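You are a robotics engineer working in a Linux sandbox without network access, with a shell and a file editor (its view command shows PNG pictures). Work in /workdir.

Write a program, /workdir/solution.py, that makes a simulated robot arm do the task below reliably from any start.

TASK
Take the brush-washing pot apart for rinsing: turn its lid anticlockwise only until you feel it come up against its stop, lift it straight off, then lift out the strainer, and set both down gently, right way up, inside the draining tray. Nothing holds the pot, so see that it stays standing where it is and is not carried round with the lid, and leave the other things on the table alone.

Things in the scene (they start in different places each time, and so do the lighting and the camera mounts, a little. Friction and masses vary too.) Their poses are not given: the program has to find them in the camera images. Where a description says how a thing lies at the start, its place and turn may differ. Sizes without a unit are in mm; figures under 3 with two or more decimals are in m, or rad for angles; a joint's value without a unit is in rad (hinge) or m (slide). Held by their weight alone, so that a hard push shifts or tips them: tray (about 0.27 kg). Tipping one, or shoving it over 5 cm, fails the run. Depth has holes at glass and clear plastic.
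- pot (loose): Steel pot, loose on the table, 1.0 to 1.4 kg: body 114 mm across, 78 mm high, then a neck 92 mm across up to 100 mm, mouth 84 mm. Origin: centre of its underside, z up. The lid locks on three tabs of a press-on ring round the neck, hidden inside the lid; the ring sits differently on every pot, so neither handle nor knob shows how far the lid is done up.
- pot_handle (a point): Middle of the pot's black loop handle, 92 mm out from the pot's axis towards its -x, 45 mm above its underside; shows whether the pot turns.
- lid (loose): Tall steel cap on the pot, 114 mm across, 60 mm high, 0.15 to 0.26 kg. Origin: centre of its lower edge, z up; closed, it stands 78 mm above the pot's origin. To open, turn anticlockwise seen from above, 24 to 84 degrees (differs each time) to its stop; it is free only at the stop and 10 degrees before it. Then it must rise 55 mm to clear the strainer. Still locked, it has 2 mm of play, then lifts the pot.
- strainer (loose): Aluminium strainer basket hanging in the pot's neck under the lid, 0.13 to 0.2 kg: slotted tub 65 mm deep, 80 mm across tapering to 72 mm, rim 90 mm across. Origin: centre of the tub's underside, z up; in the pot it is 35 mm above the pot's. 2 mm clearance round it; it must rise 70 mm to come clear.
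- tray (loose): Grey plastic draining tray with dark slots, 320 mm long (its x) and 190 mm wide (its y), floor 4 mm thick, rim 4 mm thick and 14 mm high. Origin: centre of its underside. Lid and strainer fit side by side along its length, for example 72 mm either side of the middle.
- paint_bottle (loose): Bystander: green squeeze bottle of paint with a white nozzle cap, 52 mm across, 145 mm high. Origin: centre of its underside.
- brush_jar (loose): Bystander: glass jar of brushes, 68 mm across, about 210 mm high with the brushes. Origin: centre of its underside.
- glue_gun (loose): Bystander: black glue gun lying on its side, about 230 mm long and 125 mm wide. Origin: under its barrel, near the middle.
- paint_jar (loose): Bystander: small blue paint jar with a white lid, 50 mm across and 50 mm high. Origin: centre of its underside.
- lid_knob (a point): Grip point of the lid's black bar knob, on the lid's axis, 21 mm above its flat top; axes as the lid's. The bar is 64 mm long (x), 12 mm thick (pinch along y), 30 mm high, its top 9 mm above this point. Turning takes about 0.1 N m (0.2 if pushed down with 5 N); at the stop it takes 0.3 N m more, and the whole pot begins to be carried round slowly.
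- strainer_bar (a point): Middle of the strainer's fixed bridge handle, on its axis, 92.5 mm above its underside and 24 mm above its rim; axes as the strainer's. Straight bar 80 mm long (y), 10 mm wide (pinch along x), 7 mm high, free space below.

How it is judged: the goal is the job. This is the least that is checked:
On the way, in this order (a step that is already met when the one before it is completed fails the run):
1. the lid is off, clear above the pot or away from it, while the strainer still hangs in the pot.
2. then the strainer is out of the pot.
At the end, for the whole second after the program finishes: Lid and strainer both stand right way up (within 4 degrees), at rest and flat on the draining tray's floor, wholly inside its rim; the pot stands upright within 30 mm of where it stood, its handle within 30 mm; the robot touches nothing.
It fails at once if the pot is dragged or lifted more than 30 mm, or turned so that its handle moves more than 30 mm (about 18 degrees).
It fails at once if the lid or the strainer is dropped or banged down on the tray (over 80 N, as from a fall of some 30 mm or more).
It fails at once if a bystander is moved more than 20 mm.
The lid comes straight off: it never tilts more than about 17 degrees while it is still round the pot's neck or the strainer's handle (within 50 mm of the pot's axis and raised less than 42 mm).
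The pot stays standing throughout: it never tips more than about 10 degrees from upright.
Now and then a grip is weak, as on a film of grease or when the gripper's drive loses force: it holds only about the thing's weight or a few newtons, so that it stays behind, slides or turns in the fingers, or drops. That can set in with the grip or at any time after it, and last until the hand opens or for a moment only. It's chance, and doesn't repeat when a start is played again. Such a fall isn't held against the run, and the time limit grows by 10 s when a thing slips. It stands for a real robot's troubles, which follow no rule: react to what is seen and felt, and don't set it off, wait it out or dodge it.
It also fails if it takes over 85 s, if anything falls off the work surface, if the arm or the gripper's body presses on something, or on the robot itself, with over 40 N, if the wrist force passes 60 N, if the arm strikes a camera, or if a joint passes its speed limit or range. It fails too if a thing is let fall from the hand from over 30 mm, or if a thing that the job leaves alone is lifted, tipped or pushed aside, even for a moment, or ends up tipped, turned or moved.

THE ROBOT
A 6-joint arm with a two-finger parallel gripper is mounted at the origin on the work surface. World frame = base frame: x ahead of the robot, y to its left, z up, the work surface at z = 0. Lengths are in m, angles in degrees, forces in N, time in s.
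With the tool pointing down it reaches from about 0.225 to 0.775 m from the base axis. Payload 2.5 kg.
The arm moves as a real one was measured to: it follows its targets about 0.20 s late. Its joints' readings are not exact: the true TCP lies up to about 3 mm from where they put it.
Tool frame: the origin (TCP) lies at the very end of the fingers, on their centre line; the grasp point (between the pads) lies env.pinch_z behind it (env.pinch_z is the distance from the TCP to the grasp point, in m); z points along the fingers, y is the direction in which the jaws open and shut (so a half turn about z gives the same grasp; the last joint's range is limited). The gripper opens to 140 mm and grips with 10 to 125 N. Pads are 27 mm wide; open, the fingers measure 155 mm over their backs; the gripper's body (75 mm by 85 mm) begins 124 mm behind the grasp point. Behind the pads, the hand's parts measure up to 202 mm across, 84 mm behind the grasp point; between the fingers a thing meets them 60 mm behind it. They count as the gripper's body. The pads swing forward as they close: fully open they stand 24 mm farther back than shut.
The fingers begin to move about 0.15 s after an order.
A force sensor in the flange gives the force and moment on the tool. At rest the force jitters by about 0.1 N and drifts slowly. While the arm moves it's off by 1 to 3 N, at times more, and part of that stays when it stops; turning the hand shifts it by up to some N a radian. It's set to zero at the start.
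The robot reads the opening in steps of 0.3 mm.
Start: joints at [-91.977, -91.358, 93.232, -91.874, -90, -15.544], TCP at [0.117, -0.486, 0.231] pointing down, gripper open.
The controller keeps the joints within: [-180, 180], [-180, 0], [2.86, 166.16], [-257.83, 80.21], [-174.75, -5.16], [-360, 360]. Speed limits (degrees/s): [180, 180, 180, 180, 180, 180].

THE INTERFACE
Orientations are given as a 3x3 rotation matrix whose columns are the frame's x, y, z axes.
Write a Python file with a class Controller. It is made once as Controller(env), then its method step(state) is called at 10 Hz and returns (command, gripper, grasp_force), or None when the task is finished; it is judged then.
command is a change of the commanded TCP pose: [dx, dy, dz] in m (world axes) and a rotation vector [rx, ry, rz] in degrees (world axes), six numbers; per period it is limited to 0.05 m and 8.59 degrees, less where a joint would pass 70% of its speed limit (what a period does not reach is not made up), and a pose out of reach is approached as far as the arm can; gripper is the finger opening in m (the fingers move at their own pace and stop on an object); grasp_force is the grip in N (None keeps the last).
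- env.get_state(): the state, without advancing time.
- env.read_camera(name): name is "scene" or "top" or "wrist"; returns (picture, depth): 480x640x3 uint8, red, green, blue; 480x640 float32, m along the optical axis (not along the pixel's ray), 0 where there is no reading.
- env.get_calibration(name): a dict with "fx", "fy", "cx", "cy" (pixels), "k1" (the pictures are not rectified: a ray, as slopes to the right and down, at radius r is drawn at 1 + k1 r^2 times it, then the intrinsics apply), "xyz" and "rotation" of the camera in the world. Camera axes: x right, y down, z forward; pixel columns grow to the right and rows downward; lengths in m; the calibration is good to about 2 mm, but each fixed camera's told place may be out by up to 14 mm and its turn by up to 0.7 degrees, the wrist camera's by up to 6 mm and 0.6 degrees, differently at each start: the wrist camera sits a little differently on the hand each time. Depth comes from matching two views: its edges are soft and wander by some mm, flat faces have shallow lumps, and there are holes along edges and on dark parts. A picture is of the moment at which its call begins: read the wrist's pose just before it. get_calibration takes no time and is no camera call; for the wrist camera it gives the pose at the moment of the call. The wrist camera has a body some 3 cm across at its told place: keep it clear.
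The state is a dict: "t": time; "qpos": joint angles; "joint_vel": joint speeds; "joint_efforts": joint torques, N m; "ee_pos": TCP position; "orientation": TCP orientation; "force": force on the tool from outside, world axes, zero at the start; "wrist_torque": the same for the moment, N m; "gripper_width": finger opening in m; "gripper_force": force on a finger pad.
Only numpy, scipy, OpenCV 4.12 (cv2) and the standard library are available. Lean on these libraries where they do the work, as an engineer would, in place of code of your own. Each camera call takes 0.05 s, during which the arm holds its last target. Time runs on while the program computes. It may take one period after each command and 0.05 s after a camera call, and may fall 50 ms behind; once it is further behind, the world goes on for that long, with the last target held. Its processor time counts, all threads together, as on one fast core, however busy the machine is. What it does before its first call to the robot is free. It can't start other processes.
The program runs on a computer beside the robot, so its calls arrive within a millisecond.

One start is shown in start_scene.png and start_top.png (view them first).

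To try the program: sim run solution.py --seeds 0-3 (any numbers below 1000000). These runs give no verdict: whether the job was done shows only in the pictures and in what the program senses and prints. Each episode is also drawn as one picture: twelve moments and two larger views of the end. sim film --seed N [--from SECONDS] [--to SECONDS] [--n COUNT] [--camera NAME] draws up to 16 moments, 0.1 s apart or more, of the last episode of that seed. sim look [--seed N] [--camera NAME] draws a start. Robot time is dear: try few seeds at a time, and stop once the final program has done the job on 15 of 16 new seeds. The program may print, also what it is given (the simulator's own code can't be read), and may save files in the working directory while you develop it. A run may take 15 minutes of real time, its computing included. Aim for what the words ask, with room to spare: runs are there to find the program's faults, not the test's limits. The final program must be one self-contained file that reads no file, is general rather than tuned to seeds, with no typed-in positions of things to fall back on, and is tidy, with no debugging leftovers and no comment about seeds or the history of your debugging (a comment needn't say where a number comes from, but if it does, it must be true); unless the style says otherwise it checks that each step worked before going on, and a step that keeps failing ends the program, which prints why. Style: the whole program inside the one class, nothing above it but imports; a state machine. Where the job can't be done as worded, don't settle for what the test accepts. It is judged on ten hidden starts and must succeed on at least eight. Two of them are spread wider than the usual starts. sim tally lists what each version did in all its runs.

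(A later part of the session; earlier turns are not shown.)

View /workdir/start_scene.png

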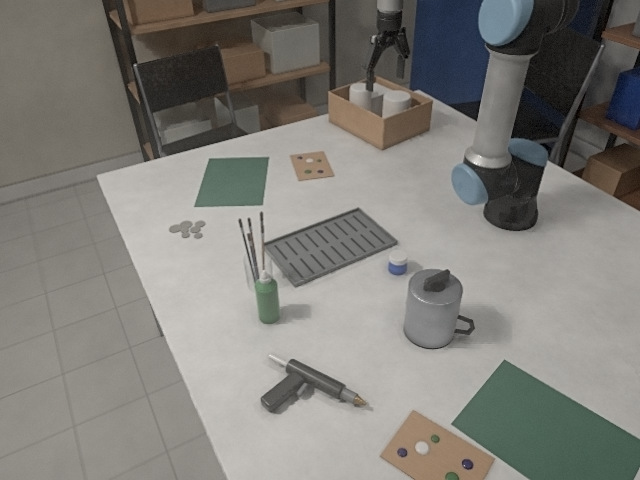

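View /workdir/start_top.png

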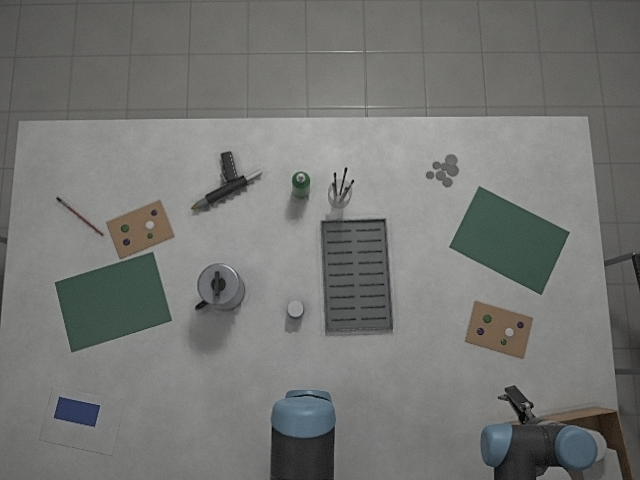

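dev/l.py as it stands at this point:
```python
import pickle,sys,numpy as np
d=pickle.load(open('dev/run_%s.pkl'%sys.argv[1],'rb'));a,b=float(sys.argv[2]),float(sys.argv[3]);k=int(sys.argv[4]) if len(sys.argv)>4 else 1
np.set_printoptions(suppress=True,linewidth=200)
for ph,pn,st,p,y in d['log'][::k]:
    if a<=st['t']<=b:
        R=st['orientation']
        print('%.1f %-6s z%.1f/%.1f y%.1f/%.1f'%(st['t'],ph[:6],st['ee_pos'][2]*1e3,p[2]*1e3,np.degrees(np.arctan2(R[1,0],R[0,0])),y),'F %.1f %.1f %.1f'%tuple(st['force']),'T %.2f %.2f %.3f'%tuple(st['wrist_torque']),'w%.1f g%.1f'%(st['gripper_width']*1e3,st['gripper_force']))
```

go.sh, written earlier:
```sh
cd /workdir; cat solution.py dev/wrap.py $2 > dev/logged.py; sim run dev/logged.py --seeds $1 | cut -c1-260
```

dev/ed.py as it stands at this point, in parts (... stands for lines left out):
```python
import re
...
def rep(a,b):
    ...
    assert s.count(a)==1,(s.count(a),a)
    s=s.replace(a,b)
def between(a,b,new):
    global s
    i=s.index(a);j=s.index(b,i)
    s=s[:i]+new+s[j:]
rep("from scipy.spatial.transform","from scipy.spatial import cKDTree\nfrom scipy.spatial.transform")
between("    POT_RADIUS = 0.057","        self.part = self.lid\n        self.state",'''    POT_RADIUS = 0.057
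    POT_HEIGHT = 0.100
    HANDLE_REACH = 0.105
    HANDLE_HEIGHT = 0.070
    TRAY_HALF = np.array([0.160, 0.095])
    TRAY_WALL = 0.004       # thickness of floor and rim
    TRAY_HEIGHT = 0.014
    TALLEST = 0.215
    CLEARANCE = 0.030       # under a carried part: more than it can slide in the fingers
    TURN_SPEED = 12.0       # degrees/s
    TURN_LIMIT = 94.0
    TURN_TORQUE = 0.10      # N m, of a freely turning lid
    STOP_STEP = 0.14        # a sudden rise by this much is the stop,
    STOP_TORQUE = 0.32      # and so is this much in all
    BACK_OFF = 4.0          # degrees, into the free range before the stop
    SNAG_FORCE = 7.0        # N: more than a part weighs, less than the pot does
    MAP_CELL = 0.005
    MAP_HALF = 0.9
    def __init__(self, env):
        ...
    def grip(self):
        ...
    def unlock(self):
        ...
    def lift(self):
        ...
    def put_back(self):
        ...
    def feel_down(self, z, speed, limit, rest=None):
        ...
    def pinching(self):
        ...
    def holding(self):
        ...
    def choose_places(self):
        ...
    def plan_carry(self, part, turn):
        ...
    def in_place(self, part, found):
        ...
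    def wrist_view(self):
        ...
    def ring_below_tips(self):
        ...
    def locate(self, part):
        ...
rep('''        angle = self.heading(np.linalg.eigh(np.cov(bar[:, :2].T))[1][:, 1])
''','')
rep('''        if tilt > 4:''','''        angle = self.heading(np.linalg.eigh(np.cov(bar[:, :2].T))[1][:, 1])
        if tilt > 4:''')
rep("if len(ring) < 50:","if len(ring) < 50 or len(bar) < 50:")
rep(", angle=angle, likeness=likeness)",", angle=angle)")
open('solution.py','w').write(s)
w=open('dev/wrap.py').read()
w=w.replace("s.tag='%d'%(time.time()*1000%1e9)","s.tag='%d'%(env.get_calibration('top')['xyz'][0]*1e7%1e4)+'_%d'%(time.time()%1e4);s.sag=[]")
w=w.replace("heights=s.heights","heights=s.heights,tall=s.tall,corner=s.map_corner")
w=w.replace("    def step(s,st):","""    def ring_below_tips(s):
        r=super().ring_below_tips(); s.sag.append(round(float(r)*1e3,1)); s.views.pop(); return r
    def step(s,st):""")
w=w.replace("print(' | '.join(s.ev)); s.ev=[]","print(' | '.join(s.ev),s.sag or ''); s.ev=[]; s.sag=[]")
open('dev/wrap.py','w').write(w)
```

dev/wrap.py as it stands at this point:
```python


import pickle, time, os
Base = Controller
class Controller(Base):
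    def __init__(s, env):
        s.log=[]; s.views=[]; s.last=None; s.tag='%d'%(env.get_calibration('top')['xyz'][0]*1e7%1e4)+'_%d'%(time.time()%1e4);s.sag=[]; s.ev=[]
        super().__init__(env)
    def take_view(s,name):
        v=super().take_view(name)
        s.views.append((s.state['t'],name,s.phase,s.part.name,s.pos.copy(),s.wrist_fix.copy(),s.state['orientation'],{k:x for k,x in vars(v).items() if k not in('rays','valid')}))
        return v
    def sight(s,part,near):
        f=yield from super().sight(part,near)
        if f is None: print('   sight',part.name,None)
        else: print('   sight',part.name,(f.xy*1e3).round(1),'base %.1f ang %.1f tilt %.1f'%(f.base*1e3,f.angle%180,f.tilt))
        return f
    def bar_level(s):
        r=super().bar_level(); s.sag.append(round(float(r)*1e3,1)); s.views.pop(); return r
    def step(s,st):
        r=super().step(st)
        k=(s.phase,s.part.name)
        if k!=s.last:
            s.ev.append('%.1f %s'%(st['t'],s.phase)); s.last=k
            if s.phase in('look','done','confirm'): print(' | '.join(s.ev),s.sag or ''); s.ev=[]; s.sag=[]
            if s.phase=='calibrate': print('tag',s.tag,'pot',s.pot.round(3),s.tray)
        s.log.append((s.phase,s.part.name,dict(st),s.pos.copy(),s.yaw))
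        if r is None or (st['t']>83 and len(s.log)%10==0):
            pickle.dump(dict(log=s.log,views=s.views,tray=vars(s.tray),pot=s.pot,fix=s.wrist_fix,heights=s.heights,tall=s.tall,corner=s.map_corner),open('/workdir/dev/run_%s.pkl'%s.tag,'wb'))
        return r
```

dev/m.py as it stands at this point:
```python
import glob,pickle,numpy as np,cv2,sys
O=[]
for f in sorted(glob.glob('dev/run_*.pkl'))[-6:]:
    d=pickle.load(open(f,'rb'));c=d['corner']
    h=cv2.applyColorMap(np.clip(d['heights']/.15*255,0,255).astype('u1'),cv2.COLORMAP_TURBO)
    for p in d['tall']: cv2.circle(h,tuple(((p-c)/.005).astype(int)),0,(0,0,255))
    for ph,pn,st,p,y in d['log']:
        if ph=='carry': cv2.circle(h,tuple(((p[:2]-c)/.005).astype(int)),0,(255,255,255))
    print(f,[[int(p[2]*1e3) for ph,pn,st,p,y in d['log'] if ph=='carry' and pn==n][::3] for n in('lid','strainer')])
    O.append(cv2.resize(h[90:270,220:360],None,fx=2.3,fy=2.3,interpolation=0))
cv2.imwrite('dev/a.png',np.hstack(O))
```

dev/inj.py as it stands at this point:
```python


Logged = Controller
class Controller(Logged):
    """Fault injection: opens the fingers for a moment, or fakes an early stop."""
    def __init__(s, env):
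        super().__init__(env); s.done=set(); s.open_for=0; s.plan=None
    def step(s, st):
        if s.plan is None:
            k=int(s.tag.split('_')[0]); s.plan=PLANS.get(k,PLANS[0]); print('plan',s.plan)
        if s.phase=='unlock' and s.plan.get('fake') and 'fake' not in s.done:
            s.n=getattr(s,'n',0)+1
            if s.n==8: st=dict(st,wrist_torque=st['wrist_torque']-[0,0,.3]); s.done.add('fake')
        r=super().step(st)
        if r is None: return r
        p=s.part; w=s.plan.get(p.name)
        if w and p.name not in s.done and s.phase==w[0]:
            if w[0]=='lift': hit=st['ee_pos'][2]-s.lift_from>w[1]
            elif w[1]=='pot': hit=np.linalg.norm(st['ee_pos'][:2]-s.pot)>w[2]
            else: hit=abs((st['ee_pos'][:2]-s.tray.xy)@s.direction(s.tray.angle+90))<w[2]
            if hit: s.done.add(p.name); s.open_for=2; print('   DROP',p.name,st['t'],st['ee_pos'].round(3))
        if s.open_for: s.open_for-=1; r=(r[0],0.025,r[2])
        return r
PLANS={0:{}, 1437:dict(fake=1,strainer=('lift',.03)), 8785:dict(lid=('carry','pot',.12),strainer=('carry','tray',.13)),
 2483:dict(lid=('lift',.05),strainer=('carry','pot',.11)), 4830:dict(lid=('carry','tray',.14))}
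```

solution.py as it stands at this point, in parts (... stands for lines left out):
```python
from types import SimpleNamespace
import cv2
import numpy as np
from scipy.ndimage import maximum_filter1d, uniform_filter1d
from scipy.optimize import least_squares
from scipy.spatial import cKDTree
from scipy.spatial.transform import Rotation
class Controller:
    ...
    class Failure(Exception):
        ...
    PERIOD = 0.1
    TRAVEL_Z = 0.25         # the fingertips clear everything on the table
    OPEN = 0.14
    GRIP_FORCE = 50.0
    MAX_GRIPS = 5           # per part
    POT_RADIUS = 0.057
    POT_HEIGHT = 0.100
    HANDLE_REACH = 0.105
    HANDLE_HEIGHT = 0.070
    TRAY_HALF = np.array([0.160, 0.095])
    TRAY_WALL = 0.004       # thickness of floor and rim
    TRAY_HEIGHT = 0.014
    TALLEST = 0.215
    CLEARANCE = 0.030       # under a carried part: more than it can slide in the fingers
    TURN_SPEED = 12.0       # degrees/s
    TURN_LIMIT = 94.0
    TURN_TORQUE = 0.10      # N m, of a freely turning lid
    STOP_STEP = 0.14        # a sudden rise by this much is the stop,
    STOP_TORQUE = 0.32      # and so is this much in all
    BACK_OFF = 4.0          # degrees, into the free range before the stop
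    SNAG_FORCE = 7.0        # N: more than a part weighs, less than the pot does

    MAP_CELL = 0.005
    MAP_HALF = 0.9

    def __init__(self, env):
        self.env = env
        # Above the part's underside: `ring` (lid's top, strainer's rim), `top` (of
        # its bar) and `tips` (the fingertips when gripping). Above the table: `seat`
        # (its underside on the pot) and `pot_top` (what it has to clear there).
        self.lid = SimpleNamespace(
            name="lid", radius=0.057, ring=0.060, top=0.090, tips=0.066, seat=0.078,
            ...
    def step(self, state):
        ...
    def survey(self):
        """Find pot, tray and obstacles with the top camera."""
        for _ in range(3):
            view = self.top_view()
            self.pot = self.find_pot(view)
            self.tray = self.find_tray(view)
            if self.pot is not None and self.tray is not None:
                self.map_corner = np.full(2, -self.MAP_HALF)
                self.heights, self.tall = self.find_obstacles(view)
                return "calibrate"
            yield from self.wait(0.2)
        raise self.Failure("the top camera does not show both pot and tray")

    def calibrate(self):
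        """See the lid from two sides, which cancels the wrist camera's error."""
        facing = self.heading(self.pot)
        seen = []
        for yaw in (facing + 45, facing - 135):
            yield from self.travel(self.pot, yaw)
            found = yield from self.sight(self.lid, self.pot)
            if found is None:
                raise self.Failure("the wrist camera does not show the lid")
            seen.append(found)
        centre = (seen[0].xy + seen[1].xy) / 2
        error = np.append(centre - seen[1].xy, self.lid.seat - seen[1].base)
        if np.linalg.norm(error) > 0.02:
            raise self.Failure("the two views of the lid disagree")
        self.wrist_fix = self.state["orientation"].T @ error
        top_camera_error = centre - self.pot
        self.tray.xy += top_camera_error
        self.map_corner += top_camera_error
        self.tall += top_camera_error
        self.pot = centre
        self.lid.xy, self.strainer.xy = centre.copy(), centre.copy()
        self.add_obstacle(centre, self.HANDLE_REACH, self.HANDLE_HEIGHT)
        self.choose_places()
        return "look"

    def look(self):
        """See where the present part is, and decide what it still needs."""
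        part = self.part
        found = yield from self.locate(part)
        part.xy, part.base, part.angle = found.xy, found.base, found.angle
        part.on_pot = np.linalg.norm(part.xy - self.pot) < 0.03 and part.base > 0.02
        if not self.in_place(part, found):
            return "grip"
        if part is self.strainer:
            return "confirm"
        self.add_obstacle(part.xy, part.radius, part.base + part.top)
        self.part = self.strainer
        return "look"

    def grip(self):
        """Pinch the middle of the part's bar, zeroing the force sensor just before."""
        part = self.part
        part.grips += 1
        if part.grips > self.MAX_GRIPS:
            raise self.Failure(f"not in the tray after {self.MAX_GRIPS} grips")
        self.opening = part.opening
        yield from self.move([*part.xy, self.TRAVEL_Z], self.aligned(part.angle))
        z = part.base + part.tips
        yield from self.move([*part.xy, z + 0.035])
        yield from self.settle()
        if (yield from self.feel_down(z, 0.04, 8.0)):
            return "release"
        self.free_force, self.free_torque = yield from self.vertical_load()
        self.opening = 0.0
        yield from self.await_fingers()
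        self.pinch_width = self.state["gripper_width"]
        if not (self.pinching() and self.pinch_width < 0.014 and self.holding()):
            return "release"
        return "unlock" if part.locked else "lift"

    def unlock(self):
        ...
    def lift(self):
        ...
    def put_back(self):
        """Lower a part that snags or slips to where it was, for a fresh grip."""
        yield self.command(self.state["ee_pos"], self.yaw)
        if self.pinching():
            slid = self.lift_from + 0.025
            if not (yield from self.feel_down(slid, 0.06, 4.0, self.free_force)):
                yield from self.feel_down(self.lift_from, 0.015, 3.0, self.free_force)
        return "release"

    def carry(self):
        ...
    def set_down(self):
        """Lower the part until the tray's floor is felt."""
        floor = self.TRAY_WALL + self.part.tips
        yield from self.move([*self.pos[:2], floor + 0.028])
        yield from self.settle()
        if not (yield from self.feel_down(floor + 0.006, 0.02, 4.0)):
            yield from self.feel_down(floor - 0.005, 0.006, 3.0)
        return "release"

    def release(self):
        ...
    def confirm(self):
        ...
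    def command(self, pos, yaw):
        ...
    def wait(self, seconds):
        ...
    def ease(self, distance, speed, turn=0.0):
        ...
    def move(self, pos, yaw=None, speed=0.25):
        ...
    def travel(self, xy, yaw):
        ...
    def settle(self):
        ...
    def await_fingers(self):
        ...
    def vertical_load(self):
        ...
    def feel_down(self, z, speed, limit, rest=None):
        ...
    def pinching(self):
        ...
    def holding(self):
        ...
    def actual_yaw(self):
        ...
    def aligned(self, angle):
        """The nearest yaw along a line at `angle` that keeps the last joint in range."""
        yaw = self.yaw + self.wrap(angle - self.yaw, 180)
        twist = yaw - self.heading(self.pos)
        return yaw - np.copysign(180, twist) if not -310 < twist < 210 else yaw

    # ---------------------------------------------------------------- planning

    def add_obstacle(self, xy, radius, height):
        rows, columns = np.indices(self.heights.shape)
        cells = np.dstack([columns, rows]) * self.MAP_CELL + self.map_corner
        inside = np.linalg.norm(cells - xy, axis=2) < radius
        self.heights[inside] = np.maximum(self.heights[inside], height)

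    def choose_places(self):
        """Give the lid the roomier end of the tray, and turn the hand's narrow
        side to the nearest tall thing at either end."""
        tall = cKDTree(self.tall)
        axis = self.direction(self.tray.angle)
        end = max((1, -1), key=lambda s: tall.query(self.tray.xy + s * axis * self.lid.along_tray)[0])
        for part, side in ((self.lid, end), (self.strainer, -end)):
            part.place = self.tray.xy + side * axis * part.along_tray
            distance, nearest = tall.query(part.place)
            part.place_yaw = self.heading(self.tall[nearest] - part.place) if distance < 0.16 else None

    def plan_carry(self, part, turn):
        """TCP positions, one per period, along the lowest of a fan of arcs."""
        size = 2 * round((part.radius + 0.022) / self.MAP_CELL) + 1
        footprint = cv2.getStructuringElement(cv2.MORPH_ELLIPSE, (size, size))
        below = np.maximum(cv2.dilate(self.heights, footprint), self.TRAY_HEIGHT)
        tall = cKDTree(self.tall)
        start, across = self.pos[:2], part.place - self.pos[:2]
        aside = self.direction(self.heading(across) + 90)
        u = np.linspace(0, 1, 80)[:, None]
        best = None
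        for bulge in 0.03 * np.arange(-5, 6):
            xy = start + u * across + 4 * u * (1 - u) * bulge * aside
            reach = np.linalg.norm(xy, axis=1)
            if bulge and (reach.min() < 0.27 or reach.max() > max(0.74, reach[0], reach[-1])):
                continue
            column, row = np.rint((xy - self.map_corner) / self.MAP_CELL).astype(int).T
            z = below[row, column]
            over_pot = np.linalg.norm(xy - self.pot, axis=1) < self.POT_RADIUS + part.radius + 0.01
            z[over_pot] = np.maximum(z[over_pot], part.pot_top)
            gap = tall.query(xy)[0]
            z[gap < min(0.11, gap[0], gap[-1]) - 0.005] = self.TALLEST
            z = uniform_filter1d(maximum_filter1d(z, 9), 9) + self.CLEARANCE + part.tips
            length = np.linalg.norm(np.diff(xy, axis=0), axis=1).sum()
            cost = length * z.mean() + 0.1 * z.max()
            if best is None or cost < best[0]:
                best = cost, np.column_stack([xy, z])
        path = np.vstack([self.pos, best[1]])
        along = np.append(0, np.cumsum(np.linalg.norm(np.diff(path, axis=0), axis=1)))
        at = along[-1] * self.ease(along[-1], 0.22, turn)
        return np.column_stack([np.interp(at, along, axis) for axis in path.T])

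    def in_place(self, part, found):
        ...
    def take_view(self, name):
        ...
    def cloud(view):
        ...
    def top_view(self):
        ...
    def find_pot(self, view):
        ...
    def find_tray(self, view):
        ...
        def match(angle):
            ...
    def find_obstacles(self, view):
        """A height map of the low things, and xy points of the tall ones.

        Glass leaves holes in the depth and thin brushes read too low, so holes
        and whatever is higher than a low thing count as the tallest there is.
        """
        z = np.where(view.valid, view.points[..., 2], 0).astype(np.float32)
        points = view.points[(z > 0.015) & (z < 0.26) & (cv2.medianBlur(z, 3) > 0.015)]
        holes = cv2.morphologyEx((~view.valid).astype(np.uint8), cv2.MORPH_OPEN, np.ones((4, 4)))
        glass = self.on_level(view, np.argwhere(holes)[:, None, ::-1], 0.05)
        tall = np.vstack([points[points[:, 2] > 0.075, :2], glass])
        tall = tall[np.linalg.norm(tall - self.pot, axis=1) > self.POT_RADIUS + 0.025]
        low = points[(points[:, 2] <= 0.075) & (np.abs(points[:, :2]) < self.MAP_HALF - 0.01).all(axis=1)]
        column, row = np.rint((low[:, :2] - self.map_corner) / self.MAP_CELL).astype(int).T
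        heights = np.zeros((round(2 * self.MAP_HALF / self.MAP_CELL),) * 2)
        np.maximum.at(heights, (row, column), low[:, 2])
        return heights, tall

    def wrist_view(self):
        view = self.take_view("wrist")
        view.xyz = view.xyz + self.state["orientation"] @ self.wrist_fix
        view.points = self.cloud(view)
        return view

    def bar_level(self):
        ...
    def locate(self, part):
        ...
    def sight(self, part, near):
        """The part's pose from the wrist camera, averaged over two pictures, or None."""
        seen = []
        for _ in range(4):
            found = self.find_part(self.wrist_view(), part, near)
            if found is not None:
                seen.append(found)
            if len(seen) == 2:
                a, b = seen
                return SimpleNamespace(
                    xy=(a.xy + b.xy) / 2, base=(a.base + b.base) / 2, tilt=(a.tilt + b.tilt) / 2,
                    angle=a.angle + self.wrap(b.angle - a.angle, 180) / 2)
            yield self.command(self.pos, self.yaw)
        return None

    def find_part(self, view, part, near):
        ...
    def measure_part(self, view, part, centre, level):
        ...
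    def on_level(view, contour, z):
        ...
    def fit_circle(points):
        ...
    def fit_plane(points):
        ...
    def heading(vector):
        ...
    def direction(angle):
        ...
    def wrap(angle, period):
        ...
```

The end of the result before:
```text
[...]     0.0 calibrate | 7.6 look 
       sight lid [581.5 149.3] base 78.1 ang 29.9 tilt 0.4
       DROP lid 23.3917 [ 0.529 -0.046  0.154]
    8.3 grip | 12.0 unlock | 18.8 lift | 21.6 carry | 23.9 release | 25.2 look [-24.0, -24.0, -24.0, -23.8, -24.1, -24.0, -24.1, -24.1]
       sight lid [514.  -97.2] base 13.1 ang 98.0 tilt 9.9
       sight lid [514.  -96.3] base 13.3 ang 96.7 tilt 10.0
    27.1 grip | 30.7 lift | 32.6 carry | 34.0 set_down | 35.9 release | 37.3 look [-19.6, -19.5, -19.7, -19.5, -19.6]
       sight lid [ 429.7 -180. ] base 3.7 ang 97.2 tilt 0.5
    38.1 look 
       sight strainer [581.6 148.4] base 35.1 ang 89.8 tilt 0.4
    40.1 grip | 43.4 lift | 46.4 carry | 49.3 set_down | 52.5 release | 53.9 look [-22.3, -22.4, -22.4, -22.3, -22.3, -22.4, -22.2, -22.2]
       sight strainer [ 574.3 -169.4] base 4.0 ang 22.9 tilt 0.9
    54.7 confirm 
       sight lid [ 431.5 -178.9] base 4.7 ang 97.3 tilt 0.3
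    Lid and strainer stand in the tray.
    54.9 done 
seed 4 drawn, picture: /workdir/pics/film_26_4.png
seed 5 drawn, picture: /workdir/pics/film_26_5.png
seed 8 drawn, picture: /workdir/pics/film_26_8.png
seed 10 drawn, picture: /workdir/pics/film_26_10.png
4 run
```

```bash
cd /workdir; sim film --seed 5 --from 23.2 --to 24.7 --n 12;  sim film --seed 8 --from 49.6 --to 51 --n 12; python3 dev/l.py 4830_8028 28.8 32; python3 dev/l.py 4830_8028 34.8 36.3; python3 dev/l.py 2483_8028 20 22.5
```

View /workdir/pics/film_26_5.png

View /workdir/pics/film_26_8.png

```text
picture: /workdir/pics/part_0_5.png
picture: /workdir/pics/part_1_8.png
28.9 grip   z109.2/98.3 y-83.3/-83.3 F 0.4 0.1 0.3 T 0.00 -0.02 0.016 w45.0 g0.0
29.0 grip   z105.5/94.3 y-83.3/-83.3 F 0.2 -0.1 0.4 T -0.01 0.02 0.012 w45.0 g0.0
29.1 grip   z101.6/90.3 y-83.3/-83.3 F 0.1 -0.6 -0.4 T -0.02 -0.01 0.008 w45.0 g0.0
29.2 grip   z97.6/86.3 y-83.3/-83.3 F -0.8 -0.7 0.1 T -0.00 0.01 0.032 w45.0 g0.0
29.3 grip   z93.7/82.3 y-83.3/-83.3 F -0.8 0.6 0.1 T -0.02 0.01 -0.001 w45.0 g0.0
29.4 grip   z89.7/79.3 y-83.3/-83.3 F 0.0 0.2 0.1 T -0.01 0.01 0.002 w45.0 g0.0
29.5 grip   z85.7/79.3 y-83.3/-83.3 F 0.6 0.5 0.4 T -0.01 0.00 0.002 w45.0 g0.0
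29.6 grip   z82.3/79.3 y-83.3/-83.3 F -0.3 -0.3 -0.4 T -0.00 0.00 0.002 w45.0 g0.0
29.7 grip   z80.5/79.3 y-83.3/-83.3 F -0.5 -0.2 -0.3 T -0.01 -0.02 0.019 w45.0 g0.0
29.8 grip   z79.7/79.3 y-83.3/-83.3 F -0.7 -0.4 -0.2 T -0.00 -0.01 0.020 w45.0 g0.0
29.9 grip   z79.4/79.3 y-83.3/-83.3 F -0.3 -0.3 0.0 T 0.00 -0.00 0.002 w45.0 g0.0
30.0 grip   z79.3/79.3 y-83.3/-83.3 F -0.5 -0.3 0.2 T -0.01 0.01 0.015 w45.0 g0.0
30.1 grip   z79.3/79.3 y-83.3/-83.3 F -0.6 -0.3 -0.0 T -0.01 0.01 0.029 w45.0 g0.0
30.2 grip   z79.3/79.3 y-83.3/-83.3 F -0.0 -0.2 -0.1 T -0.01 -0.00 0.029 w45.0 g0.0
30.3 grip   z79.3/79.3 y-83.3/-83.3 F -0.4 -0.5 0.0 T -0.00 0.00 0.026 w35.0 g0.0
30.4 grip   z79.3/79.3 y-83.3/-83.3 F -2.5 -0.7 1.4 T -0.57 0.80 -0.005 w10.6 g26.8
30.5 grip   z79.4/79.3 y-83.3/-83.3 F -1.0 0.6 2.7 T 0.23 0.43 -0.028 w9.7 g51.6
30.6 grip   z79.4/79.3 y-83.3/-83.3 F -1.2 0.4 2.7 T 0.22 0.44 -0.031 w9.7 g51.6
30.7 lift   z79.4/80.5 y-83.3/-83.3 F -1.2 0.6 2.7 T 0.23 0.43 -0.026 w9.7 g51.6
30.8 lift   z79.4/81.7 y-83.3/-83.3 F -0.9 0.6 2.1 T 0.21 0.42 -0.011 w9.7 g51.5
30.9 lift   z79.8/82.9 y-83.3/-83.3 F -0.6 -0.0 -0.8 T -0.05 0.17 0.012 w9.7 g51.3
31.0 lift   z80.7/84.1 y-83.3/-83.3 F 0.0 0.2 -1.3 T -0.02 0.02 -0.004 w9.7 g51.3
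31.2 lift   z82.1/85.3 y-83.3/-83.3 F -0.1 0.4 -1.7 T -0.02 0.01 0.001 w9.7 g51.3
31.3 lift   z83.1/86.5 y-83.3/-83.3 F -0.2 0.1 -2.0 T -0.04 -0.02 -0.000 w9.7 g51.3
31.4 lift   z84.2/87.7 y-83.3/-83.3 F 0.1 0.6 -2.1 T -0.03 -0.00 -0.005 w9.7 g51.3
31.5 lift   z85.7/89.0 y-83.3/-83.3 F -0.6 -0.5 -2.1 T -0.04 -0.01 0.019 w9.7 g51.3
31.6 lift   z86.7/90.7 y-83.3/-83.3 F -0.3 0.2 -1.9 T -0.04 -0.00 0.003 w9.7 g51.3
31.7 lift   z87.9/93.0 y-83.3/-83.3 F -0.1 0.3 -1.8 T -0.03 0.01 0.018 w9.7 g51.3
31.9 lift   z89.8/96.0 y-83.3/-83.3 F 0.3 0.1 -2.0 T -0.03 0.00 -0.004 w9.7 g51.3
32.0 lift   z91.4/99.8 y-83.3/-83.3 F 0.5 -0.3 -2.3 T -0.03 -0.01 -0.007 w9.7 g51.3
34.8 set_do z97.0/92.0 y-83.3/-83.3 F -0.1 -0.4 -1.5 T 0.00 0.02 0.010 w9.7 g51.3
34.9 set_do z95.4/90.0 y-83.3/-83.3 F -0.3 0.3 -1.0 T -0.00 0.04 -0.005 w9.7 g51.3
35.0 set_do z93.5/88.0 y-83.3/-83.3 F -0.3 -0.1 -1.1 T -0.01 0.02 0.021 w9.7 g51.3
35.1 set_do z91.6/86.0 y-83.3/-83.3 F -0.7 -0.7 -1.6 T -0.03 0.01 0.004 w9.7 g51.3
35.2 set_do z89.6/84.0 y-83.3/-83.3 F -0.4 -0.3 -1.5 T -0.02 0.02 0.003 w9.7 g51.3
35.3 set_do z87.6/82.0 y-83.3/-83.3 F -0.5 -0.2 -1.3 T -0.01 0.01 0.014 w9.7 g51.3
35.4 set_do z85.6/80.0 y-83.3/-83.3 F -0.1 -0.4 -1.3 T 0.01 0.03 0.017 w9.7 g51.3
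35.5 set_do z83.6/78.0 y-83.3/-83.3 F -0.3 0.4 -1.2 T -0.01 0.01 -0.003 w9.7 g51.3
35.6 set_do z81.6/76.0 y-83.3/-83.3 F -0.1 -0.2 -1.2 T 0.00 0.01 0.010 w9.7 g51.3
35.7 set_do z79.6/76.0 y-83.3/-83.3 F 0.0 -0.0 -1.3 T -0.02 0.03 -0.007 w9.7 g51.3
35.8 set_do z78.4/78.4 y-83.3/-83.3 F -5.5 10.6 26.2 T 3.26 2.19 -0.144 w9.7 g53.9
35.9 releas z78.2/78.4 y-83.3/-83.3 F -8.5 13.2 33.5 T 4.09 3.13 -0.198 w9.7 g54.5
36.0 releas z78.5/78.4 y-83.3/-83.3 F -5.2 8.2 19.5 T 2.55 2.02 -0.130 w9.7 g53.3
36.1 releas z78.3/78.4 y-83.3/-83.3 F -0.2 -0.3 0.9 T -0.02 0.02 0.003 w19.8 g0.0
36.2 releas z78.3/82.4 y-83.3/-83.3 F -0.3 0.1 0.6 T -0.00 0.02 -0.014 w43.5 g0.0
20.0 lift   z193.8/216.3 y-129.9/-130.0 F -0.7 3.3 -2.5 T -0.02 0.02 0.058 w9.7 g50.9
20.2 lift   z204.1/224.3 y-129.9/-130.0 F -1.7 3.2 -2.6 T -0.04 0.01 0.042 w9.7 g50.9
20.3 lift   z210.5/227.0 y-129.9/-130.0 F -1.0 3.0 -1.8 T -0.02 0.01 0.052 w9.7 g50.9
20.4 put_ba z217.6/217.6 y-129.9/-130.0 F -0.8 2.5 0.6 T -0.01 -0.01 0.068 w19.8 g0.0
20.5 put_ba z222.4/211.6 y-129.9/-130.0 F -1.9 3.5 0.1 T -0.02 0.02 0.053 w24.9 g0.0
20.6 put_ba z220.8/205.6 y-129.9/-130.0 F -1.6 3.2 0.4 T -0.03 -0.00 0.063 w15.2 g0.0
20.7 put_ba z216.1/199.6 y-129.9/-130.0 F -1.7 3.6 0.1 T -0.02 0.01 0.059 w0.0 g0.0
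20.8 put_ba z210.5/193.6 y-129.9/-130.0 F -1.8 3.3 0.1 T -0.02 -0.01 0.041 w0.0 g0.0
20.9 put_ba z204.6/187.6 y-129.9/-130.0 F -1.3 4.0 0.5 T -0.02 -0.00 0.055 w0.0 g0.0
21.0 put_ba z198.7/181.6 y-129.9/-130.0 F -1.5 2.7 0.6 T -0.02 -0.00 0.050 w0.0 g0.0
21.1 put_ba z192.7/175.6 y-129.9/-130.0 F -2.3 3.7 0.7 T -0.02 0.00 0.065 w0.0 g0.0
21.2 put_ba z186.7/169.6 y-129.9/-130.0 F -1.1 2.7 0.2 T -0.02 -0.00 0.052 w0.0 g0.0
21.3 put_ba z180.7/169.0 y-129.9/-130.0 F -1.2 2.4 0.1 T -0.03 -0.01 0.054 w0.0 g0.0
21.4 put_ba z175.0/169.0 y-129.9/-130.0 F -2.4 3.7 -0.2 T -0.01 -0.01 0.064 w0.0 g0.0
21.5 put_ba z171.5/169.0 y-129.9/-130.0 F -1.6 3.0 -0.3 T -0.05 0.01 0.059 w0.0 g0.0
21.6 put_ba z169.9/169.0 y-129.9/-130.0 F -1.5 3.0 -0.3 T -0.01 0.00 0.057 w0.0 g0.0
21.7 put_ba z169.4/167.5 y-129.9/-130.0 F -1.7 3.3 -0.0 T -0.01 0.01 0.054 w0.0 g0.0
21.8 put_ba z169.0/166.0 y-129.9/-130.0 F -1.7 3.2 -0.0 T -0.02 0.01 0.061 w0.0 g0.0
21.9 put_ba z168.3/164.5 y-130.0/-130.0 F -2.4 3.1 1.6 T -0.05 0.07 0.061 w0.0 g0.9
22.0 put_ba z168.0/168.0 y-129.9/-130.0 F -9.6 0.5 22.1 T -0.81 2.80 0.036 w0.0 g11.0
22.1 releas z167.9/168.0 y-129.9/-130.0 F -13.3 -0.3 30.6 T -1.19 4.04 0.048 w0.0 g15.3
22.2 releas z168.1/168.0 y-129.9/-130.0 F -8.3 0.6 15.8 T -0.72 2.25 0.044 w0.0 g7.6
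22.3 releas z168.3/168.0 y-129.9/-130.0 F 0.5 0.7 5.9 T -0.90 -0.84 0.077 w9.7 g3.0
22.4 releas z167.9/168.0 y-130.0/-130.0 F -1.4 3.2 -0.3 T -0.02 0.01 0.066 w35.0 g0.0
22.5 releas z167.9/174.1 y-130.0/-130.0 F -1.3 3.3 -0.2 T -0.02 0.00 0.068 w45.0 g0.0
```

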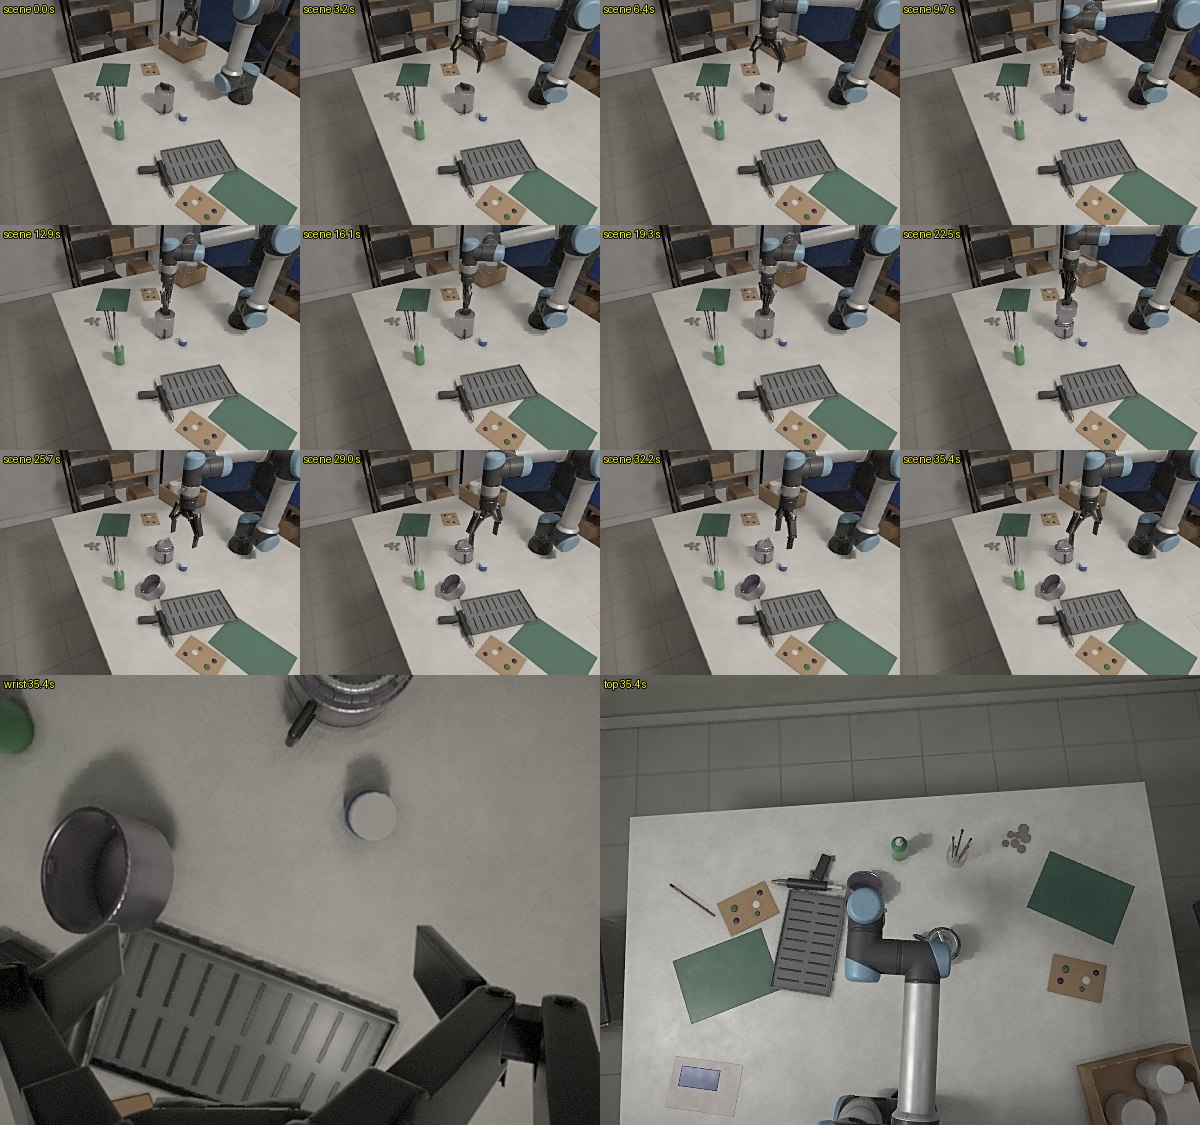

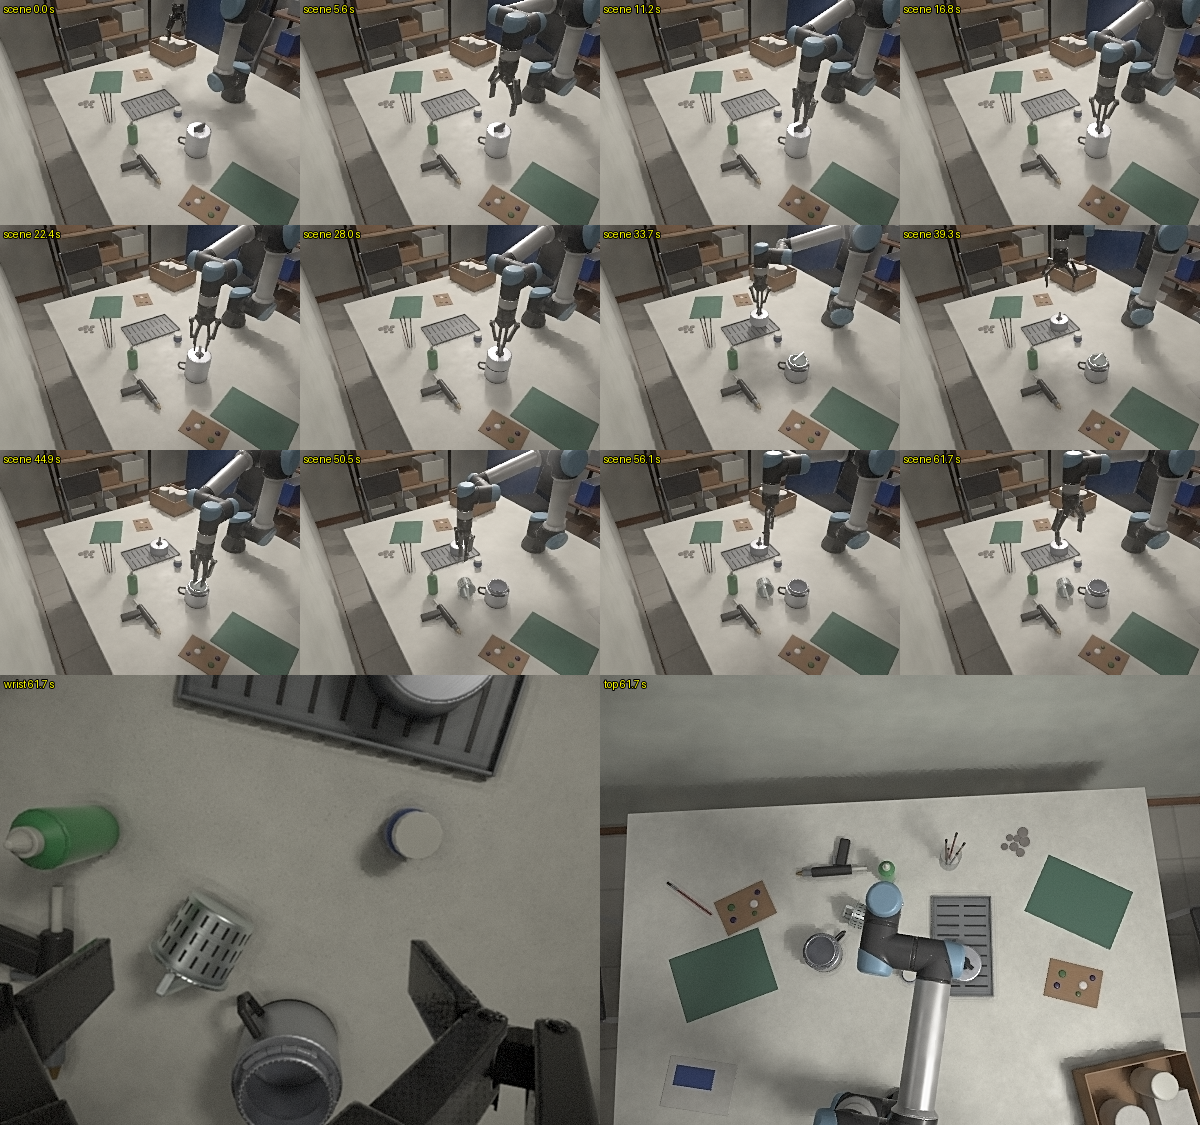

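```bash
cd /workdir; cat > dev/ed3.py <<'E'
exec(open('dev/ed.py').read().split('rep("from scipy.spatial.transform"')[0])
rep('''                self.map_corner = np.full(2, -self.MAP_HALF)
                self.heights, self.tall = self.find_obstacles(view)
''','''                self.low, self.tall = self.find_obstacles(view)
''')
rep("        seen = []\n        for yaw in","        seen, nearby = [], []\n        for yaw in")
rep("            seen.append(found)\n        centre","            seen.append(found)\n            nearby.append(self.find_low_things(self.wrist_view()))\n        centre")
rep("        self.map_corner += top_camera_error\n","        self.low[:, :2] += top_camera_error\n")
rep("        self.add_obstacle(centre, self.HANDLE_REACH, self.HANDLE_HEIGHT)\n","        self.low = np.vstack([self.low, *nearby])\n        self.low = self.low[np.linalg.norm(self.low[:, :2] - centre, axis=1) > self.POT_RADIUS + 0.02]\n")
rep("        self.add_obstacle(part.xy, part.radius, part.base + part.top)\n",'''        outline = part.xy + part.radius * self.direction(np.arange(0, 360, 5)).T
        self.low = np.vstack([self.low, np.insert(outline, 2, part.base + part.top, axis=1)])
''')
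rep("    MAP_CELL = 0.005\n    MAP_HALF = 0.9\n\n","")
between("    def add_obstacle","    def choose_places","")
between("    def plan_carry","        path = np.vstack([self.pos, best",'''    def plan_carry(self, part, turn):
        """TCP positions, one per period, along the best of a fan of curves:
        short, low, and passing round things rather than over them."""
        low, tall = cKDTree(self.low[:, :2]), cKDTree(self.tall)
        start, across = self.pos[:2], part.place - self.pos[:2]
        u = np.linspace(0, 1, 60)[:, None]
        best = None
        for swerve in range(-75, 76, 15):
            control = start + 0.5 * np.linalg.norm(across) * self.direction(self.heading(across) + swerve)
            xy = (1 - u) ** 2 * start + 2 * u * (1 - u) * control + u ** 2 * part.place
            reach = np.linalg.norm(xy, axis=1)
            if swerve and (reach.min() < 0.27 or reach.max() > max(0.74, reach[0], reach[-1])):
                continue
            z = np.array([self.low[under, 2].max(initial=self.TRAY_HEIGHT)
                          for under in low.query_ball_point(xy, part.radius + 0.02)])
            from_pot = np.linalg.norm(xy - self.pot, axis=1) - part.radius - 0.01
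            z = np.maximum(z, self.HANDLE_HEIGHT * (from_pot < self.HANDLE_REACH))
            z = np.maximum(z, part.pot_top * (from_pot < self.POT_RADIUS))
            gap = tall.query(xy)[0]
            z[gap < min(0.11, gap[0], gap[-1]) - 0.005] = self.TALLEST
            z = uniform_filter1d(maximum_filter1d(z, 7), 7) + self.CLEARANCE + part.tips
            overhang = np.maximum(part.radius + 0.01 - low.query(xy)[0], 0)
            steps = np.linalg.norm(np.gradient(xy, axis=0), axis=1)
            cost = steps @ (z + 15 * overhang) + z.max()
            if best is None or cost < best[0]:
                best = cost, np.column_stack([xy, z])
''')
rep('"""A height map of the low things, and xy points of the tall ones.','"""Points xyz on the low things on the table, and points xy on the tall ones.')
between("        low = points[(points[:, 2] <= 0.075)","    def wrist_view",'''        return points[points[:, 2] <= 0.075], tall

    @staticmethod
    def find_low_things(view):
        """Points xyz on low things in a wrist view, such as the pot's handle."""
        z = view.points[..., 2]
        mask = (view.valid & (z > 0.025) & (z < 0.075)).astype(np.uint8)
        mask = cv2.morphologyEx(mask, cv2.MORPH_OPEN, np.ones((5, 5)))
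        return view.points[::3, ::3][mask[::3, ::3] > 0]

''')
rep("part.xy, part.base, part.angle = found.xy, found.base, found.angle","part.xy, part.base, part.angle, part.tilt = found.xy, found.base, found.angle, found.tilt")
rep('''        z = part.base + part.tips
        yield from self.move([*part.xy, z + 0.035])
        yield from self.settle()
        if (yield from self.feel_down(z, 0.04, 8.0)):
''','''        z = part.base + part.tips + 0.03 * np.sin(np.radians(part.tilt))
        yield from self.move([*part.xy, z + 0.03])
        yield from self.settle()
        if (yield from self.feel_down(z, 0.025, 6.0)):
''')
between("        if self.pinching():\n            slid",'        return "release"\n\n    def carry','''        descent = self.feel_down(self.lift_from, 0.02, 3.0, self.free_force)
        for command in descent:
            yield command
            if not self.pinching():
                break
''')
rep('''        descent = self.feel_down(self.lift_from, 0.02, 3.0, self.free_force)
        for command in descent:''','''        for command in self.feel_down(self.lift_from, 0.02, 3.0, self.free_force):''')
rep("floor + 0.006, 0.02, 4.0","floor + 0.005, 0.015, 4.0")
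open('solution.py','w').write(s)
w=open('dev/wrap.py').read().replace('heights=s.heights,tall=s.tall,corner=s.map_corner','low=s.low,tall=s.tall');open('dev/wrap.py','w').write(w)
m=open('dev/m.py').read().replace("c=d['corner']","c=-.9;H=np.zeros((360,360));L=d['low'];L=L[abs(L[:,:2]).max(1)<.89];i=((L[:,:2]-c)/.005).astype(int);np.maximum.at(H,(i[:,1],i[:,0]),L[:,2]);d['heights']=H").replace("    for p in d['tall']","    cv2.circle(h,tuple(((d['pot']-c)/.005).astype(int)),11,(0,255,255))\n    for p in d['tall']").replace("sorted(glob.glob('dev/run_*.pkl'))","sorted(glob.glob('dev/run_*.pkl'),key=__import__('os').path.getmtime)");open('dev/m.py','w').write(m)
E
python3 dev/ed3.py; mv dev/run_* dev/old
sed -i "s/2483:dict(lid=('lift',.05),/2483:dict(/" dev/inj.py
bash dev/go.sh 5,8 dev/inj.py; python3 dev/m.py
```

View /workdir/dev/a.png

```text
seed 5: ran (35.71 s, 0.16 s of it while the program computed)
  peaks (forces smoothed over 0.04 s; joint_speed as a share of its limit): {'wrist_N': 2.44, 'joint_speed': 0.44}
  printed:
    plan {'lid': ('carry', 'pot', 0.12), 'strainer': ('carry', 'tray', 0.13)}
    tag 8785_8181 pot [ 0.483 -0.132] namespace(xy=array([0.54  , 0.2825]), angle=np.float64(-14.0))
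       sight lid [ 487.3 -128.5] base 75.6 ang 112.3 tilt 0.5
       sight lid [ 475.3 -133.2] base 75.5 ang 112.7 tilt 0.4
    0.0 calibrate | 6.7 look 
       sight lid [ 481.3 -130.9] base 78.0 ang 112.5 tilt 0.4
       DROP lid 23.7083 [ 0.388 -0.055  0.216]
    7.3 grip | 12.2 unlock | 19.5 lift | 22.3 carry | 24.2 release | 25.2 look [-24.0, -24.1, -24.0, -24.0, -24.1, -24.1, -24.1, -24.0]
       sight lid None
       sight lid None
       sight lid None
       sight lid None
    Giving up in state 'look' (lid): it is not to be seen standing right way up
    34.4 done 
seed 8: ran (60.08 s, 0.17 s of it while the program computed)
  peaks (forces smoothed over 0.04 s; joint_speed as a share of its limit): {'wrist_N': 10.51, 'joint_speed': 0.44}
  printed:
    plan {'strainer': ('carry', 'pot', 0.11)}
    tag 2483_8181 pot [0.496 0.221] namespace(xy=array([ 0.5   , -0.2125]), angle=np.float64(-3.5))
       sight lid [491.8 227.2] base 77.9 ang 0.8 tilt 0.7
       sight lid [494.7 225.8] base 78.0 ang 1.6 tilt 0.4
    0.0 calibrate | 7.8 look 
       sight lid [493.2 226.5] base 78.0 ang 1.4 tilt 0.5
    8.6 grip | 13.2 unlock | 18.2 lift | 21.0 carry | 24.9 set_down | 28.3 release | 29.7 look [-24.2, -24.2, -24.3, -24.2, -24.2, -24.4, -24.3, -24.3]
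       sight lid [ 432.4 -200.9] base 3.9 ang 49.0 tilt 0.7
    30.5 look 
       sight strainer [492.2 226.1] base 35.3 ang 11.2 tilt 0.5
       DROP strainer 41.325 [0.493 0.101 0.191]
    32.8 grip | 37.0 lift | 40.0 carry | 41.8 release | 42.9 look [-22.1, -21.8, -22.0, -22.0, -22.0, -22.0, -22.1, -21.8]
       sight strainer [500.4  58. ] base 0.2 ang 7.8 tilt 1.2
       sight strainer [500.1  57.5] base 0.1 ang 7.9 tilt 0.9
    44.9 grip | 48.6 lift | 50.6 carry | 53.1 set_down | 56.4 release | 57.8 look [-22.0, -21.9, -22.0, -22.0, -22.0]
       sight strainer [ 575.3 -211.3] base 4.3 ang 5.4 tilt 0.8
    58.5 confirm 
       sight lid [ 435.4 -199.5] base 5.1 ang 48.6 tilt 0.5
    Lid and strainer stand in the tray.
    58.7 done 
seed 5 drawn, picture: /workdir/pics/film_28_5.png
seed 8 drawn, picture: /workdir/pics/film_28_8.png
2 run
dev/run_8785_8181.pkl [[227, 227, 227, 227, 207, 166, 154], []]
dev/run_2483_8181.pkl [[227, 227, 227, 227, 202, 155, 135, 155, 147, 118, 110, 110, 110], [204, 204, 204, 203, 173, 126, 101, 118, 118, 118, 118, 118, 118, 118, 118]]
```

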